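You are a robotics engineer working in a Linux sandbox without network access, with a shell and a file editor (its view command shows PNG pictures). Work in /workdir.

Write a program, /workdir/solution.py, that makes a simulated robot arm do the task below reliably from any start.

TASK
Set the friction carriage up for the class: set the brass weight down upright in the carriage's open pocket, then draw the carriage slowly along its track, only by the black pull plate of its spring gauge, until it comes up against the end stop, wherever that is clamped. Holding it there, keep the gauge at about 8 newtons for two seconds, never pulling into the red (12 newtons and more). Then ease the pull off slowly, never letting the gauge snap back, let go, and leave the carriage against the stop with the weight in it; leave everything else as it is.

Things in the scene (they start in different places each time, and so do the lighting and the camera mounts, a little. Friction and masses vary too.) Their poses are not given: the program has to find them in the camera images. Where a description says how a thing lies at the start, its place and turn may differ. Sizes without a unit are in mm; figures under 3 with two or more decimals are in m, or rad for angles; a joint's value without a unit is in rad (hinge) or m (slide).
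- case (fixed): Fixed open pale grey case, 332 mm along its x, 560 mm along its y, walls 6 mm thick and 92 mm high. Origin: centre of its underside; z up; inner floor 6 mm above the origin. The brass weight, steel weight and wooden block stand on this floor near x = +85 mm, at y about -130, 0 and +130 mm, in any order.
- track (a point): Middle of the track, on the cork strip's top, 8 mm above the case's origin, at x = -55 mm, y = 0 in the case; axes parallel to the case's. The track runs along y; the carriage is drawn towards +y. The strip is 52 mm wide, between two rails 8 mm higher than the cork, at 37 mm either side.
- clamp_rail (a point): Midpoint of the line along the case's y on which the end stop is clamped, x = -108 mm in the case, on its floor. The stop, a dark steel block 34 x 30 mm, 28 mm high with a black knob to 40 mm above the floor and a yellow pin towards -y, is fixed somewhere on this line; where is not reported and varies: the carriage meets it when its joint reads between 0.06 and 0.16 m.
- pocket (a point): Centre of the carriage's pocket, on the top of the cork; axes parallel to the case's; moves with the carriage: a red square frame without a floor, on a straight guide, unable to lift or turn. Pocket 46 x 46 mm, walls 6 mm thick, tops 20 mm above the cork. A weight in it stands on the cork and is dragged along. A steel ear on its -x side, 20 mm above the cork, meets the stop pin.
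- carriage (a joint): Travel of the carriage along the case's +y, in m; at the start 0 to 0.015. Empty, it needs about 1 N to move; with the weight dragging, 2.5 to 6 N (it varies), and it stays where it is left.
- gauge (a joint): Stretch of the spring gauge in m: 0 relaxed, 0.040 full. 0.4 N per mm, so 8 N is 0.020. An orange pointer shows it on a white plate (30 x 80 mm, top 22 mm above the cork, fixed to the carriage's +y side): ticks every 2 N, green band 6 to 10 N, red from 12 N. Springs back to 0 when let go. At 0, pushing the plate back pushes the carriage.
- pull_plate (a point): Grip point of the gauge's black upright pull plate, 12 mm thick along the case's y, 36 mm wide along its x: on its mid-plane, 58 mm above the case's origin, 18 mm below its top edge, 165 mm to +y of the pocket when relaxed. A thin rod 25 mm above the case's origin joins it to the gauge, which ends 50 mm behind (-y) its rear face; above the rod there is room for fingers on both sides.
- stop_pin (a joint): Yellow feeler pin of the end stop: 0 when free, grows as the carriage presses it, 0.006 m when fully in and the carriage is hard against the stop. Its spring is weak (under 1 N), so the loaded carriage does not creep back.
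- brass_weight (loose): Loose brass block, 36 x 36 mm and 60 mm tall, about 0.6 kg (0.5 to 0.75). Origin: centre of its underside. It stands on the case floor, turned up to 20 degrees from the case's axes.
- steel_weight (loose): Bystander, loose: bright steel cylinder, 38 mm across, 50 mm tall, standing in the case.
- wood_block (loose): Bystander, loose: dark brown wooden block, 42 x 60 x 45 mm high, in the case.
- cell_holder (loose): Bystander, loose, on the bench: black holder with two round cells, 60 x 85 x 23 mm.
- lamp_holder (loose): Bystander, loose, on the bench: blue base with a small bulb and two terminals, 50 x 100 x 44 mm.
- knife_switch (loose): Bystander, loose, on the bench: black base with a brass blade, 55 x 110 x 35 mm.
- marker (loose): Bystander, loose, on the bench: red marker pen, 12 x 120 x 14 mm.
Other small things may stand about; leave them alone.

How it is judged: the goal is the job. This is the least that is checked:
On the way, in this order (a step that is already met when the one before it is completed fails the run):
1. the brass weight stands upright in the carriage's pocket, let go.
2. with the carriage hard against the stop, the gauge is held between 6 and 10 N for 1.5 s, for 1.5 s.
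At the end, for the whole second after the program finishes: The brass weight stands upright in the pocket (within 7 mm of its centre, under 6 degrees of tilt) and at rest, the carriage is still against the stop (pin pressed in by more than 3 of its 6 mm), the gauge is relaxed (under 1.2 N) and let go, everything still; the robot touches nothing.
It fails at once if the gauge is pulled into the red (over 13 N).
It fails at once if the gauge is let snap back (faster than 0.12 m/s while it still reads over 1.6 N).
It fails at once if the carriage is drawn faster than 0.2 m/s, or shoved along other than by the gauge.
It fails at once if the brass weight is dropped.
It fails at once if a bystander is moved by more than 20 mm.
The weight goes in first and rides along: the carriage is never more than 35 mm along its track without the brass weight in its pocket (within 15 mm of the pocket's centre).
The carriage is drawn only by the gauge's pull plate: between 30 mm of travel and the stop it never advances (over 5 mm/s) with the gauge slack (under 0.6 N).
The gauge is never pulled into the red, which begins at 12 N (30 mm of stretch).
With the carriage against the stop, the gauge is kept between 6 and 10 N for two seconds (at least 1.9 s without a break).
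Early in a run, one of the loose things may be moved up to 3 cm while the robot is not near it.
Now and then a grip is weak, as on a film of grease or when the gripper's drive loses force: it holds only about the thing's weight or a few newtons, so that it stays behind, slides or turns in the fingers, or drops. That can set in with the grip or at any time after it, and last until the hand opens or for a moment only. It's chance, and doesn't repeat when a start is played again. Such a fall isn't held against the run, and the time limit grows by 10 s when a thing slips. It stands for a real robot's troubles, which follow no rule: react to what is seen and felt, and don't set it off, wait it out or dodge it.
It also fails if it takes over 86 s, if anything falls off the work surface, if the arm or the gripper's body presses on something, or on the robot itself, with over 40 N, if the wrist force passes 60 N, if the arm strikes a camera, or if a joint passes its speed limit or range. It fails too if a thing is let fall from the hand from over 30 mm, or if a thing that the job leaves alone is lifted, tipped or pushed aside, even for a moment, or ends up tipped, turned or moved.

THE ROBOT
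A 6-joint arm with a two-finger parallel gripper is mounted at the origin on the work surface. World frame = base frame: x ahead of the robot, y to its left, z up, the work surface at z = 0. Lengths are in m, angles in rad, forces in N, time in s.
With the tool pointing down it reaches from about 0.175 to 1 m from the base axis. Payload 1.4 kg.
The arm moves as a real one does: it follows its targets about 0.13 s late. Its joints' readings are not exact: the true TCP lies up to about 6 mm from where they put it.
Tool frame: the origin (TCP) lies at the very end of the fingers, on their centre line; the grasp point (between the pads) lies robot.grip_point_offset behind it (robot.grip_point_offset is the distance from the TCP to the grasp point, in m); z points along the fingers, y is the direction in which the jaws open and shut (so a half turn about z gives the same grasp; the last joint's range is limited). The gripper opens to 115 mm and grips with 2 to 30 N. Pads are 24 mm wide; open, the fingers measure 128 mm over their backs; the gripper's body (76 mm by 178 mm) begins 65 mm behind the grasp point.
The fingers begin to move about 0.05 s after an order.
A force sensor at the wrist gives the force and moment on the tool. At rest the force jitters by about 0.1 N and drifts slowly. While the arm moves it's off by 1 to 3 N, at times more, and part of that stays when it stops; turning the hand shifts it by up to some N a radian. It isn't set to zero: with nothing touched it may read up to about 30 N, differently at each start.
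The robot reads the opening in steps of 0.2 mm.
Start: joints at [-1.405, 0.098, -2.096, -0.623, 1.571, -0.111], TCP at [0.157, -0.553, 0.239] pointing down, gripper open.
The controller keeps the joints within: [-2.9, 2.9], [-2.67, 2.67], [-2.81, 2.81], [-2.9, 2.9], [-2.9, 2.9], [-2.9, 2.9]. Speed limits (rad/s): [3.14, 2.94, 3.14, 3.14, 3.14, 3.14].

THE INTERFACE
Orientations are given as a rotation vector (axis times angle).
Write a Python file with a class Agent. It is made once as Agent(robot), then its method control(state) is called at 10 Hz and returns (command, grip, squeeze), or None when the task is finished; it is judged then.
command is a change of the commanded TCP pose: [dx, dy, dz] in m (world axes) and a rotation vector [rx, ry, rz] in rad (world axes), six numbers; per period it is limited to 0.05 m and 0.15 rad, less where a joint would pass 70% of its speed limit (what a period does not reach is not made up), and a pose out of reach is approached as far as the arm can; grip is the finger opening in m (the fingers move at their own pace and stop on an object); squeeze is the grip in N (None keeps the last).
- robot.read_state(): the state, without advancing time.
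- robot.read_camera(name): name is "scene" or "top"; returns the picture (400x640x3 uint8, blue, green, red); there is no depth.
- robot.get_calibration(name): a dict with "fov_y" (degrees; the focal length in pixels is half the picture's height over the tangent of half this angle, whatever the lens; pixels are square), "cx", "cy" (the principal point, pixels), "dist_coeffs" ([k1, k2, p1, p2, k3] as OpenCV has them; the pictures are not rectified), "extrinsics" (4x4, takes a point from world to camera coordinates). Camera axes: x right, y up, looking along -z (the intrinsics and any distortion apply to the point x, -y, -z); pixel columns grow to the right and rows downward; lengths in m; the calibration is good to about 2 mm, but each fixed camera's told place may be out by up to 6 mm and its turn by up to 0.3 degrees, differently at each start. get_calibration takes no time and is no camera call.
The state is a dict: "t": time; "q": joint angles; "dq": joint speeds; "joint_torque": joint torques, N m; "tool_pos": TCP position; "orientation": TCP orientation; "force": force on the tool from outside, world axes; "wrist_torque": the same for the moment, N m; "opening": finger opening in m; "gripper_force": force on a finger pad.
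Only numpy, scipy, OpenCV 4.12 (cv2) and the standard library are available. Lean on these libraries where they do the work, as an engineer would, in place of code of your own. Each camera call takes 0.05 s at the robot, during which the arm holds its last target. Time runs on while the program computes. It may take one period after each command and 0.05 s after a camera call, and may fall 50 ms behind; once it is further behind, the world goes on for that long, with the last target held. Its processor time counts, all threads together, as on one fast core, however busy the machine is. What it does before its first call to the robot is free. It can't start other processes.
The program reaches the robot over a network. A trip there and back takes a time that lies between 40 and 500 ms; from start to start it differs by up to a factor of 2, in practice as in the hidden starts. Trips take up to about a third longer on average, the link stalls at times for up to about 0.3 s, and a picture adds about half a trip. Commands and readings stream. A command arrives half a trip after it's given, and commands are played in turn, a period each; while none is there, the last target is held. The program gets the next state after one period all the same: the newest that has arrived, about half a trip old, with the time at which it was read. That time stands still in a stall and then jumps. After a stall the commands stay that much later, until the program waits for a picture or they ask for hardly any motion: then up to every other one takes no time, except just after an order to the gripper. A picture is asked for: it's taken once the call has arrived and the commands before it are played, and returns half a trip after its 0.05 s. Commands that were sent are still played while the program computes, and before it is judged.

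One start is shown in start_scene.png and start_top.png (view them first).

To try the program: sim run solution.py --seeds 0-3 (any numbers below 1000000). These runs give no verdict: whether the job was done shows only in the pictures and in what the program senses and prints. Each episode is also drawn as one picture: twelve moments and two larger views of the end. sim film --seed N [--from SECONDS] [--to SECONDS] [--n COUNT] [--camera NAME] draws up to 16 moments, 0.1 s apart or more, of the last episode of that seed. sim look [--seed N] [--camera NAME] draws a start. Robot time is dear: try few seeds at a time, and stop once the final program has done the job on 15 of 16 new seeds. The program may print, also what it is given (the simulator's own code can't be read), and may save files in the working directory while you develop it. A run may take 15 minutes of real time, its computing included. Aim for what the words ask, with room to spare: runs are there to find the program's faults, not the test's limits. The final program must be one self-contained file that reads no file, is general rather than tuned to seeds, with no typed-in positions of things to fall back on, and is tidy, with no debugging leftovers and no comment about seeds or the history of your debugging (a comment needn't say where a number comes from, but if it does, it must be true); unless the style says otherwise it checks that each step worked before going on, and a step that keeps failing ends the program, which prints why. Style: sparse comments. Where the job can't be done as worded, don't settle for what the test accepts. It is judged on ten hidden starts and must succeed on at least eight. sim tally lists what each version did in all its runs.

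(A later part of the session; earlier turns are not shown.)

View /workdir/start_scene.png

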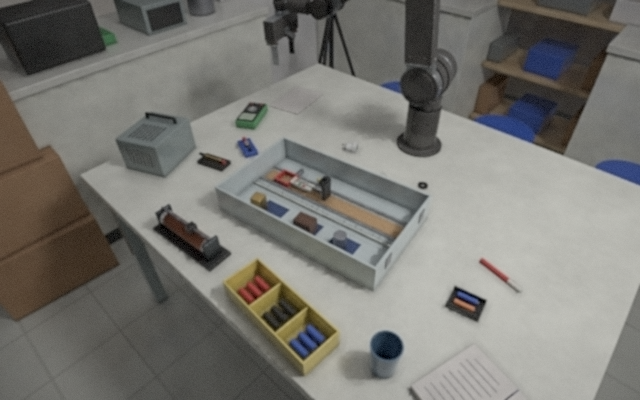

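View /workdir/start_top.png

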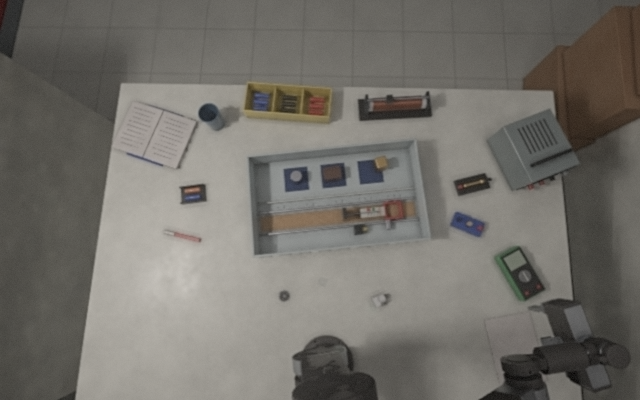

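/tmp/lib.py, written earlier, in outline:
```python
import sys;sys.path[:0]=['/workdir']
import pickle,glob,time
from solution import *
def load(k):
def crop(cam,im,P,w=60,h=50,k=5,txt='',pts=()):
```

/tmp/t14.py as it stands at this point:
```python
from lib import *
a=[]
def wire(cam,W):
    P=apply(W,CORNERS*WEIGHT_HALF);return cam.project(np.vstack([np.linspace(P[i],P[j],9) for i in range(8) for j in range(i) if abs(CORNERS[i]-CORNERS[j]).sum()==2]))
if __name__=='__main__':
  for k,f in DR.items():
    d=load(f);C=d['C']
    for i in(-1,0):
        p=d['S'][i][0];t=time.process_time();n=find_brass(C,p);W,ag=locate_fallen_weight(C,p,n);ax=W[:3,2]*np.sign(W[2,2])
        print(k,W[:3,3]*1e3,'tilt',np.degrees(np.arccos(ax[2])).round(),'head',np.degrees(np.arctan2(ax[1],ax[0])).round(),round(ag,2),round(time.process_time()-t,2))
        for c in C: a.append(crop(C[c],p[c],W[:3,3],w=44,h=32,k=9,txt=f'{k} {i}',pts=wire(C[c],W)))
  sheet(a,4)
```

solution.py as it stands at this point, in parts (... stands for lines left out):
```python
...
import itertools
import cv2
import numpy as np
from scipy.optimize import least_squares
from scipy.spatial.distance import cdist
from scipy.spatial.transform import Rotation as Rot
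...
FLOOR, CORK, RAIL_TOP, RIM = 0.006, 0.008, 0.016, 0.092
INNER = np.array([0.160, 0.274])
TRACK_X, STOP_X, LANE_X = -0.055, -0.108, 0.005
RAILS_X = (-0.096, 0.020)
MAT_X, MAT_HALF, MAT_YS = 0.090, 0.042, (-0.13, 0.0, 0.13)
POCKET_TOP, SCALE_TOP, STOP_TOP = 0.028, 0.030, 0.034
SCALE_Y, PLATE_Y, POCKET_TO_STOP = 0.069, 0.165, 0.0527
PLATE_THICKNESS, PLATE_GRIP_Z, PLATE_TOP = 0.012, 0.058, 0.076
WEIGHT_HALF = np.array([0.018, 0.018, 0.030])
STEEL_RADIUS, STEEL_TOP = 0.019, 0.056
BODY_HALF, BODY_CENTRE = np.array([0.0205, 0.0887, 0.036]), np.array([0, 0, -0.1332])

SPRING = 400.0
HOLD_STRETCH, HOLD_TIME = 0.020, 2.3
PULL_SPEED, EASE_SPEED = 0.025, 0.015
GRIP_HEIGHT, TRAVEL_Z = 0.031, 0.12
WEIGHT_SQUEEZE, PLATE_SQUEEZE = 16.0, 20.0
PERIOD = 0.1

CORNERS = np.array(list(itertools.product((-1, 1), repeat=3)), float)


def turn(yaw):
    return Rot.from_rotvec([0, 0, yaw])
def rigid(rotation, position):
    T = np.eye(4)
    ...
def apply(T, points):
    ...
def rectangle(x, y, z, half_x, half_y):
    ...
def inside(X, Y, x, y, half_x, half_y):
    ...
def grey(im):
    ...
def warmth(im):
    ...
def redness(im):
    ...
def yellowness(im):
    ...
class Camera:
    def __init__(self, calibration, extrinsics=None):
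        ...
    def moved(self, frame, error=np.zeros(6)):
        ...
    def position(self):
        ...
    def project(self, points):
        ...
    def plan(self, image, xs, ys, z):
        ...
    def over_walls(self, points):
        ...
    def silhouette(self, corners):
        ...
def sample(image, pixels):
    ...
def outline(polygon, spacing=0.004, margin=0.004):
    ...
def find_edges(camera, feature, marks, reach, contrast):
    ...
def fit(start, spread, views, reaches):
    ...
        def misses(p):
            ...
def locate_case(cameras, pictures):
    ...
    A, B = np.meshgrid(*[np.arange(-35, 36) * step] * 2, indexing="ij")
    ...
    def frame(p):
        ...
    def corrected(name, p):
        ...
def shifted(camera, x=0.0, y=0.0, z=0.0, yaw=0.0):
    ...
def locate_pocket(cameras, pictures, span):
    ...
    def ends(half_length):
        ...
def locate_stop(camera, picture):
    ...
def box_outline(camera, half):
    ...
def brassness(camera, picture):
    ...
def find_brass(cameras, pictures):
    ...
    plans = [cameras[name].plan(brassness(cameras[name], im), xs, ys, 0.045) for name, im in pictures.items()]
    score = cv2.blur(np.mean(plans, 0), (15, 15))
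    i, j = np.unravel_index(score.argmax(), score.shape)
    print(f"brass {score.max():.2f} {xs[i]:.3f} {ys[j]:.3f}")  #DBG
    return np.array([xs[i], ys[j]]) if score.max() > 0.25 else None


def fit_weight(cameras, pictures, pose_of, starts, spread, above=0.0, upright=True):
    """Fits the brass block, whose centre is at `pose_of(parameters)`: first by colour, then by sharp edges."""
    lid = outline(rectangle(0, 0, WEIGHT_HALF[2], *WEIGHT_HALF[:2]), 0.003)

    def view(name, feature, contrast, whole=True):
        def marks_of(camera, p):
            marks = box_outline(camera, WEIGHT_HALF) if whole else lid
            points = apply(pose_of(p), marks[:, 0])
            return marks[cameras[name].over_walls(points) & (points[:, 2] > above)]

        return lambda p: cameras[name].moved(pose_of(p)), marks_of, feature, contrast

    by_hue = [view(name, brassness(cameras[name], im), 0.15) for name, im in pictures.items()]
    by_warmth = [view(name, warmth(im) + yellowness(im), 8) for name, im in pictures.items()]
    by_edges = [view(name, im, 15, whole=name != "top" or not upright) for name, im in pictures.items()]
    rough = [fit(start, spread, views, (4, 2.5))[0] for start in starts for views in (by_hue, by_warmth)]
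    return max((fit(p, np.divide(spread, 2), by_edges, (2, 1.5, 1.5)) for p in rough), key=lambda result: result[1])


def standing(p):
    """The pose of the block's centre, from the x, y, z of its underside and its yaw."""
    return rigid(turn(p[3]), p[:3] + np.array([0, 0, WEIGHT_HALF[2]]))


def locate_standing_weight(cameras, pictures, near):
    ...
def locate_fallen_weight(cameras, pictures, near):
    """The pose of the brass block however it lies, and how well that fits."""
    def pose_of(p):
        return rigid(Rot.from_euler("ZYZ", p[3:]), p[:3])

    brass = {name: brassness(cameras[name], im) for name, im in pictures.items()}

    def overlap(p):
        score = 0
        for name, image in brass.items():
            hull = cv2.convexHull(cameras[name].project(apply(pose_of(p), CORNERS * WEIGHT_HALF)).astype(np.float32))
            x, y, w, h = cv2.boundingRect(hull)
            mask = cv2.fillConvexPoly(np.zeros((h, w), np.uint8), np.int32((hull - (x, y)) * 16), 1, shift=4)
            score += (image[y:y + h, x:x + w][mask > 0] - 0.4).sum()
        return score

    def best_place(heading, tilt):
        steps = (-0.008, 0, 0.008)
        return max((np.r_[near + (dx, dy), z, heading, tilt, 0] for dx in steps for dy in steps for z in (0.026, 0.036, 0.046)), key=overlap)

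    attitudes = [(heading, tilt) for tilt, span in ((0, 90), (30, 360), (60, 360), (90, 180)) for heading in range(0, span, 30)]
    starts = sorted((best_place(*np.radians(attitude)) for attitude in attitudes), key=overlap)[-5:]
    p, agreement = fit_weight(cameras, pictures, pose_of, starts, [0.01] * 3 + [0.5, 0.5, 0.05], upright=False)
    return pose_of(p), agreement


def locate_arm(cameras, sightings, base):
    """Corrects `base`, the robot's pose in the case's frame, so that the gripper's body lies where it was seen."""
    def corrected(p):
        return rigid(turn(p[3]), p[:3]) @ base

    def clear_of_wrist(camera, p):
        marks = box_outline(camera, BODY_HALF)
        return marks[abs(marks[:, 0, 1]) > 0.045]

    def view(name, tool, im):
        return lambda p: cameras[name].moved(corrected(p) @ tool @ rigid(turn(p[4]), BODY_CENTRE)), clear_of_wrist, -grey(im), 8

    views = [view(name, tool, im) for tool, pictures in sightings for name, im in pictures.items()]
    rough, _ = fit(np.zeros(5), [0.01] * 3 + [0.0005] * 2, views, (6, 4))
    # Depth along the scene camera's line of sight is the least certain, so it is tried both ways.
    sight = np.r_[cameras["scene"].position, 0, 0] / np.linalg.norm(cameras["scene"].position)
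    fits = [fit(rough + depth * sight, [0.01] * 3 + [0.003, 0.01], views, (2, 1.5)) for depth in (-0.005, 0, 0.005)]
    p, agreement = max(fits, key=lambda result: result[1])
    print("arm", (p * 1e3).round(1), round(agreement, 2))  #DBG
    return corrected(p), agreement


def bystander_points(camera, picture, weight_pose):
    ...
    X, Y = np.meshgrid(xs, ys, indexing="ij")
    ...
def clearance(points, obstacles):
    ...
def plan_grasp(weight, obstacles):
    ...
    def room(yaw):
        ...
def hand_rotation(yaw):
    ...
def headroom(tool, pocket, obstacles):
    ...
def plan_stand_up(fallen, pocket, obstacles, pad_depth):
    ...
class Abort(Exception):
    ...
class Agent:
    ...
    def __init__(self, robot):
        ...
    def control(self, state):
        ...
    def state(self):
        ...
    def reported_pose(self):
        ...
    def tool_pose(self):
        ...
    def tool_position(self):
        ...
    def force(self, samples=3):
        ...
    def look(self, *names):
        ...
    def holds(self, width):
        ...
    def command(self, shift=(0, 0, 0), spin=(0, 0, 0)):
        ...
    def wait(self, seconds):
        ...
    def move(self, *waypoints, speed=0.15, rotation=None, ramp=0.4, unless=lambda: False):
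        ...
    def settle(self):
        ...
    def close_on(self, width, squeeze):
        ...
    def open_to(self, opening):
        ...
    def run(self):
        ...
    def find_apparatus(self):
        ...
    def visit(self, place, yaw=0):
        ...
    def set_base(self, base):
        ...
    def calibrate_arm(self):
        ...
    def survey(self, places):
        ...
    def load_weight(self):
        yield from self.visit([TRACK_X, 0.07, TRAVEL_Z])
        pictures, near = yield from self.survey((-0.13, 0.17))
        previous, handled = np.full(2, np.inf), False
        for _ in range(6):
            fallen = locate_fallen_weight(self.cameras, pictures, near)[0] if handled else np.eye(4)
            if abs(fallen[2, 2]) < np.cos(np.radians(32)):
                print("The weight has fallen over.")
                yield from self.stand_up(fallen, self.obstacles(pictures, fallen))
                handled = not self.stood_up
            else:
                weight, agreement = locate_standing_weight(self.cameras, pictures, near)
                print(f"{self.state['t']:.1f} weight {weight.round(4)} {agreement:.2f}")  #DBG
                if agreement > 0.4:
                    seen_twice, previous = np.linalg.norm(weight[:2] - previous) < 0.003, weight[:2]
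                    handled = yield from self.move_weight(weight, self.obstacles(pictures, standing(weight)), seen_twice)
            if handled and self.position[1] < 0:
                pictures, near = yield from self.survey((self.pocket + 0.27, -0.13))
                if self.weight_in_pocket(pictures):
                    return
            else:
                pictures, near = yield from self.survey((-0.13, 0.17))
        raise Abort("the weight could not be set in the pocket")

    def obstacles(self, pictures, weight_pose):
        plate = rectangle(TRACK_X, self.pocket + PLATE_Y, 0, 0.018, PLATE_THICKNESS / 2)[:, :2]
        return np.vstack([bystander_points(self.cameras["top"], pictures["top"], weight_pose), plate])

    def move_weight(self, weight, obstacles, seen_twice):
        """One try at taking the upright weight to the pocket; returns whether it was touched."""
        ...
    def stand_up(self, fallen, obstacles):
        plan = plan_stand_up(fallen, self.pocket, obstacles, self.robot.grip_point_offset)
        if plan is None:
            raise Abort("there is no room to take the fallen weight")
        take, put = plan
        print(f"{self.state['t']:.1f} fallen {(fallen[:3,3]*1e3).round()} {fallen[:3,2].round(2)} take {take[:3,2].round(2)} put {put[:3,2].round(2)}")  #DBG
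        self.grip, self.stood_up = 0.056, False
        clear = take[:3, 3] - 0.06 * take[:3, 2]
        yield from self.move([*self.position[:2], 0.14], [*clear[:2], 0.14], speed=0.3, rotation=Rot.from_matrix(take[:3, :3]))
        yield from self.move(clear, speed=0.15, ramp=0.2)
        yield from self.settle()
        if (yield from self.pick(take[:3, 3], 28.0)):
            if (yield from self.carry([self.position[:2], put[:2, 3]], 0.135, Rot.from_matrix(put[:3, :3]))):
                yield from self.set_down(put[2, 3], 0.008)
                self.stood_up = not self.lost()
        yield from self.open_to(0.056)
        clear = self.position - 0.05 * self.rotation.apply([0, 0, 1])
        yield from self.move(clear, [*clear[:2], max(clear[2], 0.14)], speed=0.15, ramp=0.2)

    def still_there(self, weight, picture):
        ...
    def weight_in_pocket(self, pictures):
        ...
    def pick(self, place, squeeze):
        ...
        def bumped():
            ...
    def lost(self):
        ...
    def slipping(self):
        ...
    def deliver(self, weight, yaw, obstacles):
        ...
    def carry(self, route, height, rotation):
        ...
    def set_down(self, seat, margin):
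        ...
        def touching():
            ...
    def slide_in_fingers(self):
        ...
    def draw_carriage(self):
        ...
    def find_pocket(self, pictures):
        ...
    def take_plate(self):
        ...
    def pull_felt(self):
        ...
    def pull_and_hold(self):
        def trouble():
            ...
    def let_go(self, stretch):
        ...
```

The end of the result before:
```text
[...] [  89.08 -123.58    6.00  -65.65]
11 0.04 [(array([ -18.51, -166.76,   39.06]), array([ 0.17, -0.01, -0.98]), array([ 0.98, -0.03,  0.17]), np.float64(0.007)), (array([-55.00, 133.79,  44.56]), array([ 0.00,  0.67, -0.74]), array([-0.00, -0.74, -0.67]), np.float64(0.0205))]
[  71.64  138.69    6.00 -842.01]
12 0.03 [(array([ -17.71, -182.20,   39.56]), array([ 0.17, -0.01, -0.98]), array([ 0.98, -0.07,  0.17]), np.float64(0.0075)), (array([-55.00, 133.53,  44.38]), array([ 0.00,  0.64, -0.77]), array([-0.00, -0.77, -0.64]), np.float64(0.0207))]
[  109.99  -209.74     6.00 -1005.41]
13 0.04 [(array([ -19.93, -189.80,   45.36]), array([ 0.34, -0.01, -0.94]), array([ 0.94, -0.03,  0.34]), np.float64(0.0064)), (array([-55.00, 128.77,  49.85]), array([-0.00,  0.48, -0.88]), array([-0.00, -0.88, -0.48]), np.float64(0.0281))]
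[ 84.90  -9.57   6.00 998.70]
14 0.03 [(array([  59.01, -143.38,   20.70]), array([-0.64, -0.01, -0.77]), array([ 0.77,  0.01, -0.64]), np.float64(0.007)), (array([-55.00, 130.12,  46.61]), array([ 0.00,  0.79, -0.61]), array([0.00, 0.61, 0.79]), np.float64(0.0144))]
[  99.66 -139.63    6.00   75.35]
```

```bash
cd /workdir; cat > /tmp/t16.py <<'E'
from lib import *
def ev(tag,C,p):
    n=find_brass(C,p);W,ag=locate_fallen_weight(C,p,n);w,a=locate_standing_weight(C,p,n)
    print(tag,'tilt',np.degrees(np.arccos(abs(W[2,2]))).round(),'fallen',round(ag,2),'standing',round(a,2))
for k,f in DR.items():
    d=load(f);ev(f'F{k}',d['C'],d['S'][-1][0])
for k,f in [*R.items(),*R2.items()]:
    d=load(f);ev(f'S{k}',d['C'],d['S'][0][0])
E
OMP_NUM_THREADS=1 python3 /tmp/t16.py | grep -v brass
```

```text
F9 tilt 56.0 fallen 0.77 standing 0.41
F10 tilt 42.0 fallen 0.52 standing 0.48
F11 tilt 52.0 fallen 0.71 standing 0.57
F12 tilt 50.0 fallen 0.71 standing 0.52
F13 tilt 49.0 fallen 0.57 standing 0.6
F14 tilt 88.0 fallen 0.85 standing 0.52
S3 tilt 18.0 fallen 0.68 standing 0.84
S0 tilt 0.0 fallen 0.93 standing 0.9
S1 tilt 7.0 fallen 0.74 standing 0.74
S2 tilt 2.0 fallen 0.79 standing 0.76
S4 tilt 1.0 fallen 0.78 standing 0.73
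S5 tilt 6.0 fallen 0.74 standing 0.92
S6 tilt 1.0 fallen 0.65 standing 0.6
S7 tilt 11.0 fallen 0.81 standing 0.76
S8 tilt 5.0 fallen 0.76 standing 0.81
S7 tilt 11.0 fallen 0.81 standing 0.76
S8 tilt 5.0 fallen 0.76 standing 0.81
S9 tilt 18.0 fallen 0.84 standing 0.82
S10 tilt 8.0 fallen 0.71 standing 0.73
S11 tilt 13.0 fallen 0.76 standing 0.79
S12 tilt 11.0 fallen 0.72 standing 0.75
S13 tilt 1.0 fallen 0.68 standing 0.86
S14 tilt 24.0 fallen 0.76 standing 0.82
```

```bash
cd /workdir; python3 - <<'E'
s=open('solution.py').read()
a=s.index('        previous, handled = np.full');b=s.index('    def obstacles')
s=s[:a]+'''        previous, handled = np.full(2, np.inf), False
        for _ in range(6):
            displaced = handled and np.linalg.norm(near - previous) > 0.007
            fallen = locate_fallen_weight(self.cameras, pictures, near)[0] if displaced else np.eye(4)
            if abs(fallen[2, 2]) < np.cos(TOPPLED):
                print("The weight has fallen over.")
                handled = not (yield from self.stand_up(fallen, self.obstacles(pictures, fallen)))
            else:
                weight, agreement = locate_standing_weight(self.cameras, pictures, near)
                print(f"{self.state['t']:.1f} weight {weight.round(4)} {agreement:.2f}")  #DBG
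                if agreement > 0.4:
                    seen_twice, previous = np.linalg.norm(weight[:2] - previous) < 0.003, weight[:2]
                    handled = yield from self.move_weight(weight, self.obstacles(pictures, standing(weight)), seen_twice)
            if handled and self.position[1] < 0:
                pictures, near = yield from self.survey((self.pocket + 0.24, -0.13))
                y, agreement = locate_pocket(self.cameras, pictures, (self.pocket - 0.02, self.pocket + 0.02))
                if agreement > 0.7 and abs(y - self.pocket) > 0.002:
                    print("pocket moved", y - self.pocket)  #DBG
                    self.pocket = y
                if self.weight_in_pocket(pictures):
                    return
            else:
                pictures, near = yield from self.survey((-0.13, 0.17))
        raise Abort("the weight could not be set in the pocket")

'''+s[b:]
s=s.replace("self.grip, self.stood_up = 0.056, False","self.grip, stood = 0.056, False").replace("self.stood_up = not","stood = not")
s=s.replace("""max(clear[2], 0.14)], speed=0.15, ramp=0.2)
""","""max(clear[2], 0.14)], speed=0.15, ramp=0.2)
        return stood
""").replace("PERIOD = 0.1","TOPPLED = np.radians(32)\nPERIOD = 0.1")
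open('solution.py','w').write(s)
E
cat solution.py logtail.py droptail.py > drop.py; sim run drop.py --seeds 9,10,13,14 | grep -v brass
```

```text
seed 9: ran (24.06 s, 1.38 s of it while the program computed)
  peaks (forces smoothed over 0.04 s; joint_speed as a share of its limit): {'wrist_N': 6.06, 'joint_speed': 0.19}
  printed:
    case 0.90 pocket -0.1794 0.97 stop -0.0022 0.91
    6.8 weight [0.1062 0.2048 0.006  0.6311] 0.79
    arm [ 5.4  3.1 -3.4  1.  -1.1] 0.77
    9.7 hover [-1.  -1.1 -0.  -0.6] 0.70
    13.8 load 5.2
    height 0.073 yaw 0.63
    weak at step 19 of 35
    The weight slipped in the fingers.
    The weight has fallen over.
    Giving up at 21.6 s: there is no room to take the fallen weight
    /workdir/data/run_21295379677.pkl
seed 10: ran (83.38 s, 2.79 s of it while the program computed)
  peaks (forces smoothed over 0.04 s; joint_speed as a share of its limit): {'wrist_N': 20.47, 'joint_speed': 0.42}
  printed:
    case 0.91 pocket -0.1914 0.97 stop -0.0591 0.76
    6.8 weight [ 0.0888 -0.1242  0.006   1.5307] 0.69
    arm [-1.3  2.3 -3.  -3.4 -4.7] 0.69
    9.2 hover [ 0.1 -0.1 -0.  -1.8] 0.64
    13.3 load 5.9
    height 0.073 yaw -0.04
    weak at step 11 of 19
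    The weight slipped in the fingers.
    The weight has fallen over.
    19.6 fallen [ -11. -185.   37.] [ 0.92  0.38 -0.08] take [-0.71 -0.29 -0.64] put [ 0.    0.7  -0.71]
    The weight did not come up.
    The weight has fallen over.
    29.7 fallen [ -10. -185.   39.] [-0.83 -0.04  0.55] take [ 0.17  0.01 -0.98] put [ 0.   -0.73 -0.69]
    36.0 load 5.8
    42.3 seat 1.4 -0.8 [-0.8 -1.   3.1]
    47.0 weight [-0.0546  0.1279  0.0059  0.0101] 0.69
    arm [-1.1 -0.2 -0.6  3.8 -5.5] 0.59
    50.3 hover [ 0.1  0.5 -0.  -0.9] 0.67
    54.4 load 6.2
    height 0.073 yaw -1.56
    61.9 seat -2.0 -3.8 [-1.2  0.4  3.6]
    66.4 in pocket [ 0.5  1.7 -0.8  0.1] 0.60
    69.6 gripped [-0.67 -0.98  0.09]
    74.8 gauge 7.95 8.03 force [-0.45 -7.71  1.26]
    79.8 let go [-4.52 -2.24  7.44] drift [ 0.13 -0.16 -0.39]
    81.9 top pocket-stop -0.1 1.00
    81.9 in pocket [ 1.8 -3.6 -3.9  0.3] 0.83
    /workdir/data/run_21352999293.pkl
seed 13: ran (76.76 s, 2.67 s of it while the program computed)
  peaks (forces smoothed over 0.04 s; joint_speed as a share of its limit): {'wrist_N': 10.54, 'joint_speed': 0.4}
  printed:
    case 0.94 pocket -0.1899 0.97 stop -0.0036 0.85
    7.2 weight [ 0.0845 -0.0092  0.006  -0.536 ] 0.86
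    arm [ -2.1   3.9  -1.5   0.1 -10.3] 0.65
    9.5 hover [ 0.5 -0.1 -0.   1.1] 0.76
    13.7 load 4.8
    height 0.073 yaw -0.54
    weak at step 13 of 24
    The weight slipped in the fingers.
    The weight has fallen over.
    19.9 fallen [ -14. -145.   40.] [-0.82 -0.1   0.56] take [ 0.34  0.04 -0.94] put [ 0.   -0.58 -0.81]
    27.1 load 5.2
    33.0 seat 4.7 1.8 [-0.3  0.7  2.5]
    37.5 weight [-0.0537  0.1314  0.0088  0.0587] 0.74
    arm [-0.1  0.1 -0.3 -0.2 -5.8] 0.67
    40.9 hover [ 0.1  0.7 -0.   0.1] 0.76
    45.3 load 4.4
    height 0.073 yaw -1.51
    52.1 seat 0.5 -1.1 [-1.8  0.9  4.3]
    56.4 in pocket [ 1.9  0.8  2.8 -2. ] 0.67
    59.7 gripped [-0.79 -0.39  0.2 ]
    67.3 gauge 8.09 8.09 force [ 1.39 -6.78  4.15]
    73.1 let go [ 0.9  -1.68  7.1 ] drift [-0.28  0.05 -0.21]
    75.2 top pocket-stop 1.3 1.00
    75.2 in pocket [ 1.4 -4.3  0.5 -0.3] 0.91
    /workdir/data/run_21346565103.pkl
seed 14: ran (84.68 s, 2.97 s of it while the program computed)
  peaks (forces smoothed over 0.04 s; joint_speed as a share of its limit): {'wrist_N': 12.17, 'joint_speed': 0.41}
  printed:
    case 0.87 pocket -0.1933 0.80 stop -0.0311 0.79
    6.8 weight [ 0.0998 -0.1393  0.006   0.0768] 0.80
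    arm [-4.   6.1 -3.3  8.7 -5.3] 0.72
    9.3 hover [-0.1  0.4 -0.   6.1] 0.67
    13.2 load 1.6
    The weight did not come up.
    17.4 weight [ 0.0998 -0.1385  0.006   0.0905] 0.86
    arm [ 0.6  0.2  0.2  0.2 -2.5] 0.69
    23.9 load 7.0
    height 0.073 yaw 0.09
    weak at step 5 of 18
    The weight slipped in the fingers.
    The weight has fallen over.
    28.8 fallen [  51. -143.   22.] [1.   0.04 0.06] take [-0.64 -0.02 -0.77] put [ 0.    0.73 -0.69]
    35.4 load 7.0
    42.8 seat -0.9 -2.7 [-1.1 -0.3  3.6]
    47.3 weight [-0.0553  0.1268  0.0065  0.0156] 0.66
    arm [ 0.1 -0.2  0.1  0.1 -1.9] 0.65
    50.4 hover [-1.1 -0.5 -0.  -1.3] 0.49
    54.4 load 6.7
    height 0.073 yaw -1.56
    61.7 seat -1.3 -2.7 [-0.8  0.3  2.6]
    66.0 in pocket [-0.6  1.2 -0.6 -0.1] 0.94
    69.2 gripped [-0.72 -0.86  0.39]
    75.5 gauge 8.07 8.05 force [-3.41 -7.68  1.9 ]
    81.2 let go [-6.66 -2.06  8.13] drift [ 0.05 -0.11 -0.21]
    83.1 top pocket-stop 0.3 1.00
    83.1 in pocket [-0.4 -3.8 -0.5 -0. ] 0.95
    /workdir/data/run_21347522341.pkl
seed 9 drawn, picture: /workdir/pics/film_36_9.png
seed 10 drawn, picture: /workdir/pics/film_36_10.png
seed 13 drawn, picture: /workdir/pics/film_36_13.png
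seed 14 drawn, picture: /workdir/pics/film_36_14.png
4 run
```

```bash
cd /workdir; cat > /tmp/t17.py <<'E'
from lib import *
from t14 import wire
a=[]
for k,f,t0 in((9,'21295379677',20),(10,'21352999293',17),(10,'21352999293',27),(13,'21346565103',17)):
    d=load(f);C=d['C'];p=[s for s in d['S'] if s[1]['t']>t0][0][0];n=find_brass(C,p);W,ag=locate_fallen_weight(C,p,n)
    print(k,W[:3,3]*1e3,W[:3,2]*100,ag,d['pocket'])
    for c in C: a.append(crop(C[c],p[c],W[:3,3],w=54,h=40,k=8,txt=f'{k}'));a.append(crop(C[c],p[c],W[:3,3],w=54,h=40,k=8,txt=f'{k}',pts=wire(C[c],W)))
sheet(a,4)
E
python3 /tmp/t17.py
```

View /tmp/a.png

```text
brass 0.77 0.002 0.008
9 [-1.5 -3.3 -4.8] [52.7 23.0 81.8] 0.6410256410256411 -0.17940825621707143
brass 0.97 -0.002 -0.190
10 [ -10.9 -185.0   37.1] [92.2 37.8 -8.1] 0.4642857142857143 -0.11187026309306113
brass 0.99 0.000 -0.186
10 [ -10.5 -185.3   39.1] [-83.4  -3.7  55.0] 0.5059523809523809 -0.11187026309306113
brass 0.99 -0.012 -0.146
13 [ -14.4 -145.4   39.9] [-82.0  -9.8  56.3] 0.6904761904761905 -0.05499873662117497
```

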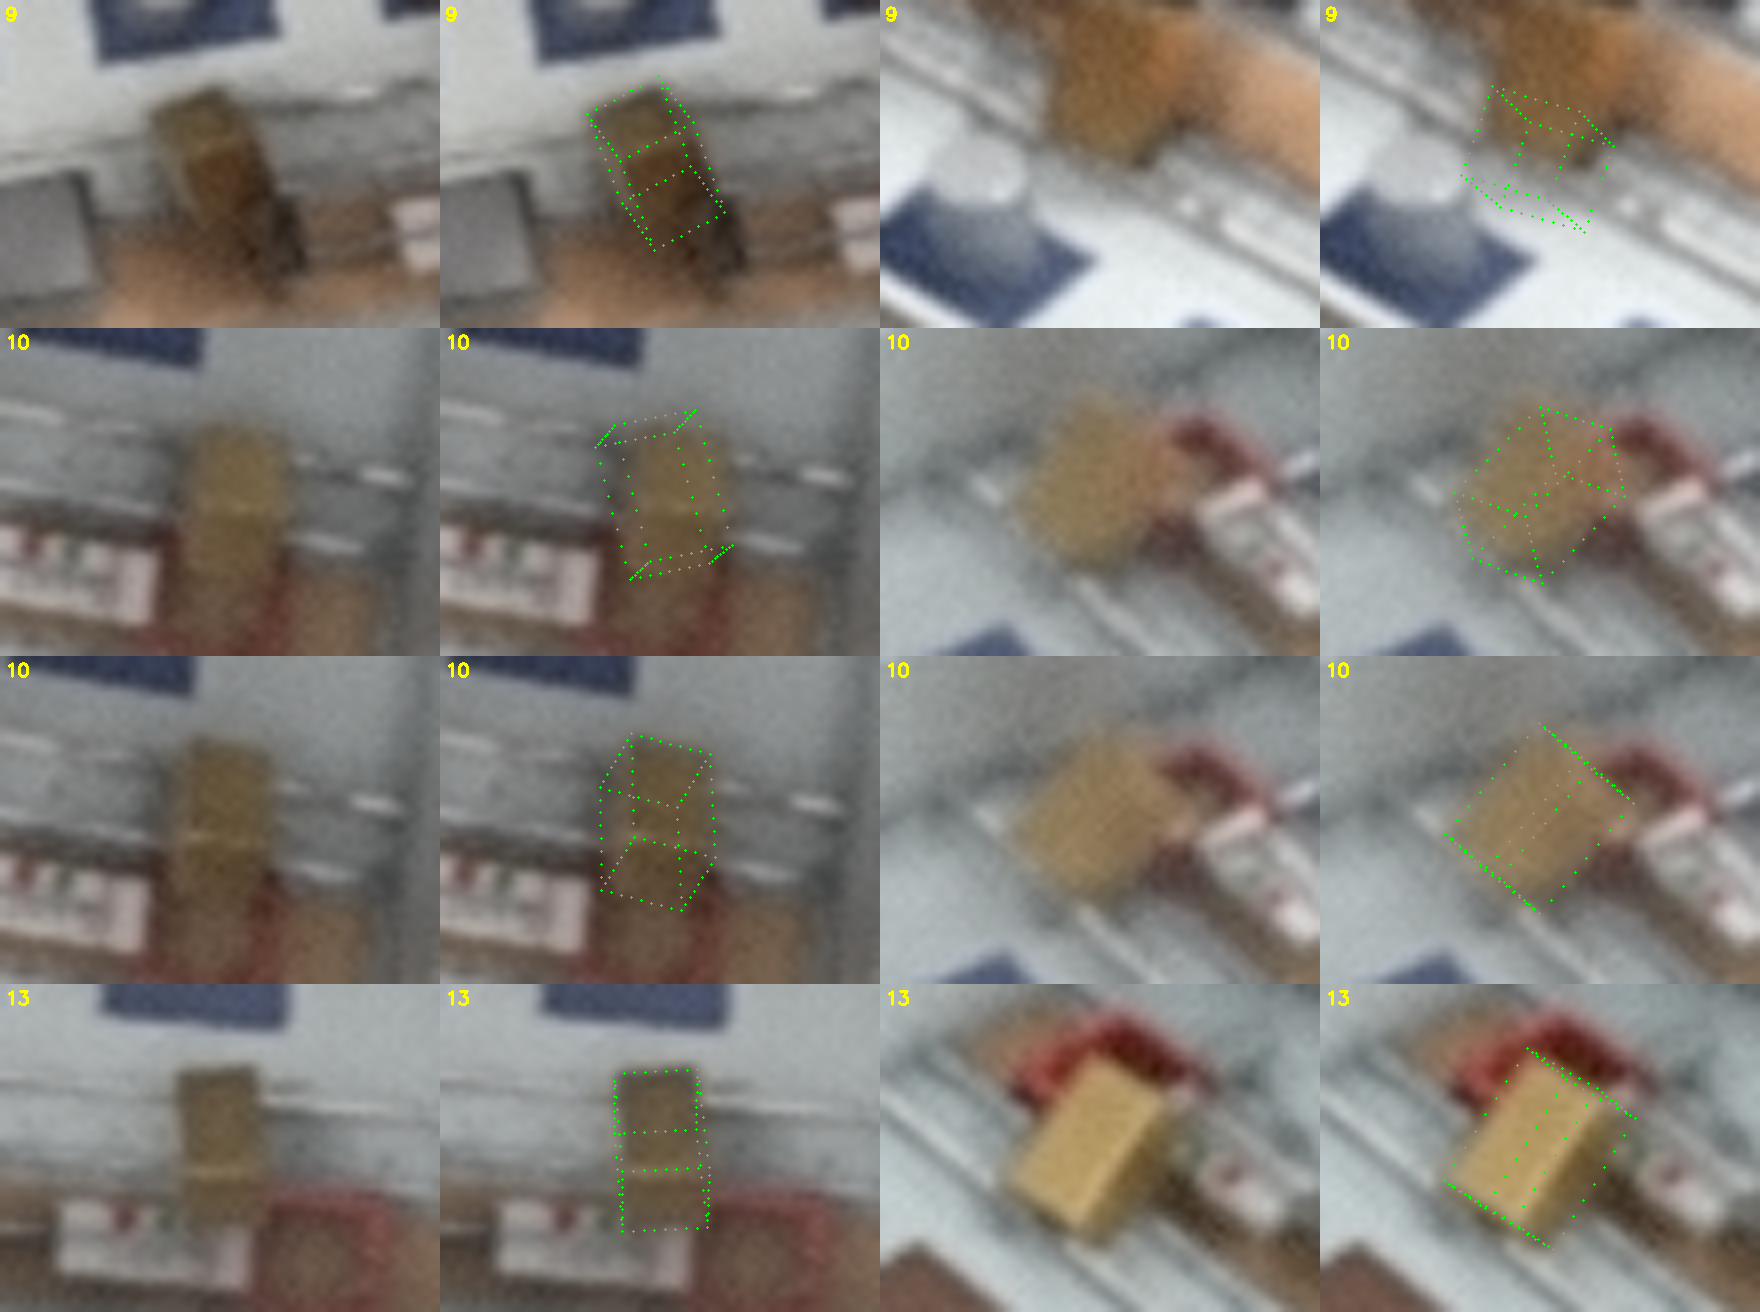

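```bash
cd /workdir; python3 - <<'E'
s=open('solution.py').read()
a=s.index('def fit_weight');b=s.index('def standing')
s=s[:a]+'''def weight_fits(cameras, pictures, pose_of, starts, spread, above=0.0, upright=True):
    """Fits the brass block, whose centre is at `pose_of(parameters)`: first by colour, then by sharp edges."""
    lid = outline(rectangle(0, 0, WEIGHT_HALF[2], *WEIGHT_HALF[:2]), 0.003)

    def view(name, feature, contrast, whole=True):
        def marks_of(camera, p):
            marks = box_outline(camera, WEIGHT_HALF) if whole else lid
            points = apply(pose_of(p), marks[:, 0])
            return marks[cameras[name].over_walls(points) & (points[:, 2] > above)]

        return lambda p: cameras[name].moved(pose_of(p)), marks_of, feature, contrast

    by_hue = [view(name, brassness(cameras[name], im), 0.15) for name, im in pictures.items()]
    by_warmth = [view(name, warmth(im) + yellowness(im), 8) for name, im in pictures.items()]
    by_edges = [view(name, im, 15, whole=name != "top" or not upright) for name, im in pictures.items()]
    rough = [fit(start, spread, views, (4, 2.5))[0] for start in starts for views in (by_hue, by_warmth)]
    return [fit(p, np.divide(spread, 2), by_edges, (2, 1.5, 1.5)) for p in rough + ([] if upright else starts)]


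def fit_weight(*args, **kwargs):
    return max(weight_fits(*args, **kwargs), key=lambda result: result[1])


'''+s[b:]
a=s.index('    def best_place');b=s.index('def locate_arm')
s=s[:a]+'''    def lowest(p):
        return apply(pose_of(p), CORNERS * WEIGHT_HALF)[:, 2].min()

    def best_place(heading, tilt):
        z = 0.01 - lowest(np.r_[0, 0, 0, heading, tilt, 0])
        steps = (-0.012, -0.004, 0.004, 0.012)
        return max((np.r_[near + (dx, dy), z, heading, tilt, 0] for dx in steps for dy in steps), key=overlap)

    def merit(result):
        p, agreement = result
        return agreement + 0.6 * overlap(p) / overlap(starts[-1]) - 50 * max(0, abs(lowest(p) - 0.01) - 0.007)

    attitudes = [(heading, tilt) for tilt, span in ((0, 90), (30, 360), (60, 360), (90, 180)) for heading in range(0, span, 30)]
    starts = sorted((best_place(*np.radians(attitude)) for attitude in attitudes), key=overlap)[-6:]
    p, _ = max(weight_fits(cameras, pictures, pose_of, starts, [0.01] * 3 + [0.5, 0.5, 0.01], upright=False), key=merit)
    return pose_of(p)


'''+s[b:]
s=s.replace('however it lies, and how well that fits.','however it lies.').replace("locate_fallen_weight(self.cameras, pictures, near)[0]","locate_fallen_weight(self.cameras, pictures, near)")
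s=s.replace("(image[y:y + h, x:x + w][mask > 0] - 0.4)","(image[y:y + h, x:x + w][mask > 0] - 0.25)").replace("overlap(p) / overlap(starts[-1])","overlap(p) / max(overlap(starts[-1]), 1)")
s=s.replace("""            raise Abort("there is no room to take the fallen weight")
""","""            print("There seems to be no room to take it.")
            return False
""")
open('solution.py','w').write(s)
E
cat > /tmp/t17.py <<'E'
from lib import *
from t14 import wire
a=[]
cases=[(k,f,None) for k,f in DR.items()]+[(9,'21295379677',20),(10,'21352999293',17),(10,'21352999293',27),(13,'21346565103',17),(14,'21347522341',27),(14,'21347522341',45)]
for k,f,t0 in cases:
    d=load(f);C=d['C'];p=d['S'][-1][0] if t0 is None else [s for s in d['S'] if s[1]['t']>t0][0][0];n=find_brass(C,p);t=time.process_time();W=locate_fallen_weight(C,p,n);t=time.process_time()-t
    pk=locate_pocket(C,d['S'][0][0],(-.22,-.15))[0]
    print(k,W[:3,3]*1e3,W[:3,2]*100,round(t,2),plan_stand_up(W,pk,bystander_points(C['top'],p['top'],W),.0115) is not None)
    for c in C: a.append(crop(C[c],p[c],W[:3,3],w=44,h=36,k=7,txt=f'{k}',pts=wire(C[c],W)))
sheet(a,6)
print([np.degrees(np.arccos(abs(locate_fallen_weight(d['C'],d['S'][0][0],find_brass(d['C'],d['S'][0][0]))[2,2]))).round().item() for d in map(load,[*R.values(),*R2.values()])])
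E
OMP_NUM_THREADS=1 python3 /tmp/t17.py | grep -v brass
```

View /tmp/a.png

```text
9 [  -9.6 -172.0   36.1] [-80.0   1.5  60.0] 1.35 True
10 [ -12.6 -189.2   39.3] [-69.7  -0.3  71.7] 1.39 True
11 [ -10.9 -166.4   38.8] [ 79.8  -5.0 -60.0] 1.39 True
12 [ -11.0 -182.2   38.8] [-78.7   2.5  61.7] 1.34 True
13 [  -5.0 -189.4   40.0] [  2.7  -0.0 100.0] 1.45 True
14 [  50.5 -143.1   22.0] [100.0   1.0  -0.9] 0.84 True
9 [-5.4  5.9 38.3] [-50.1  -9.1  86.1] 0.92 True
10 [ -14.3 -192.1   32.1] [-93.8  -4.1  34.5] 0.83 False
10 [ -10.9 -186.9   39.2] [-82.2   2.2  56.9] 0.82 True
13 [ -14.2 -146.1   39.4] [-83.6  -6.2  54.6] 0.87 True
14 [  49.9 -142.3   21.9] [100.0   1.1   2.2] 0.86 True
14 [-52.3 127.5  38.1] [-9.9 -0.3 99.5] 1.23 True
[15.0, 0.0, 16.0, 2.0, 1.0, 6.0, 3.0, 11.0, 3.0, 11.0, 3.0, 26.0, 4.0, 13.0, 11.0, 1.0, 24.0]
```

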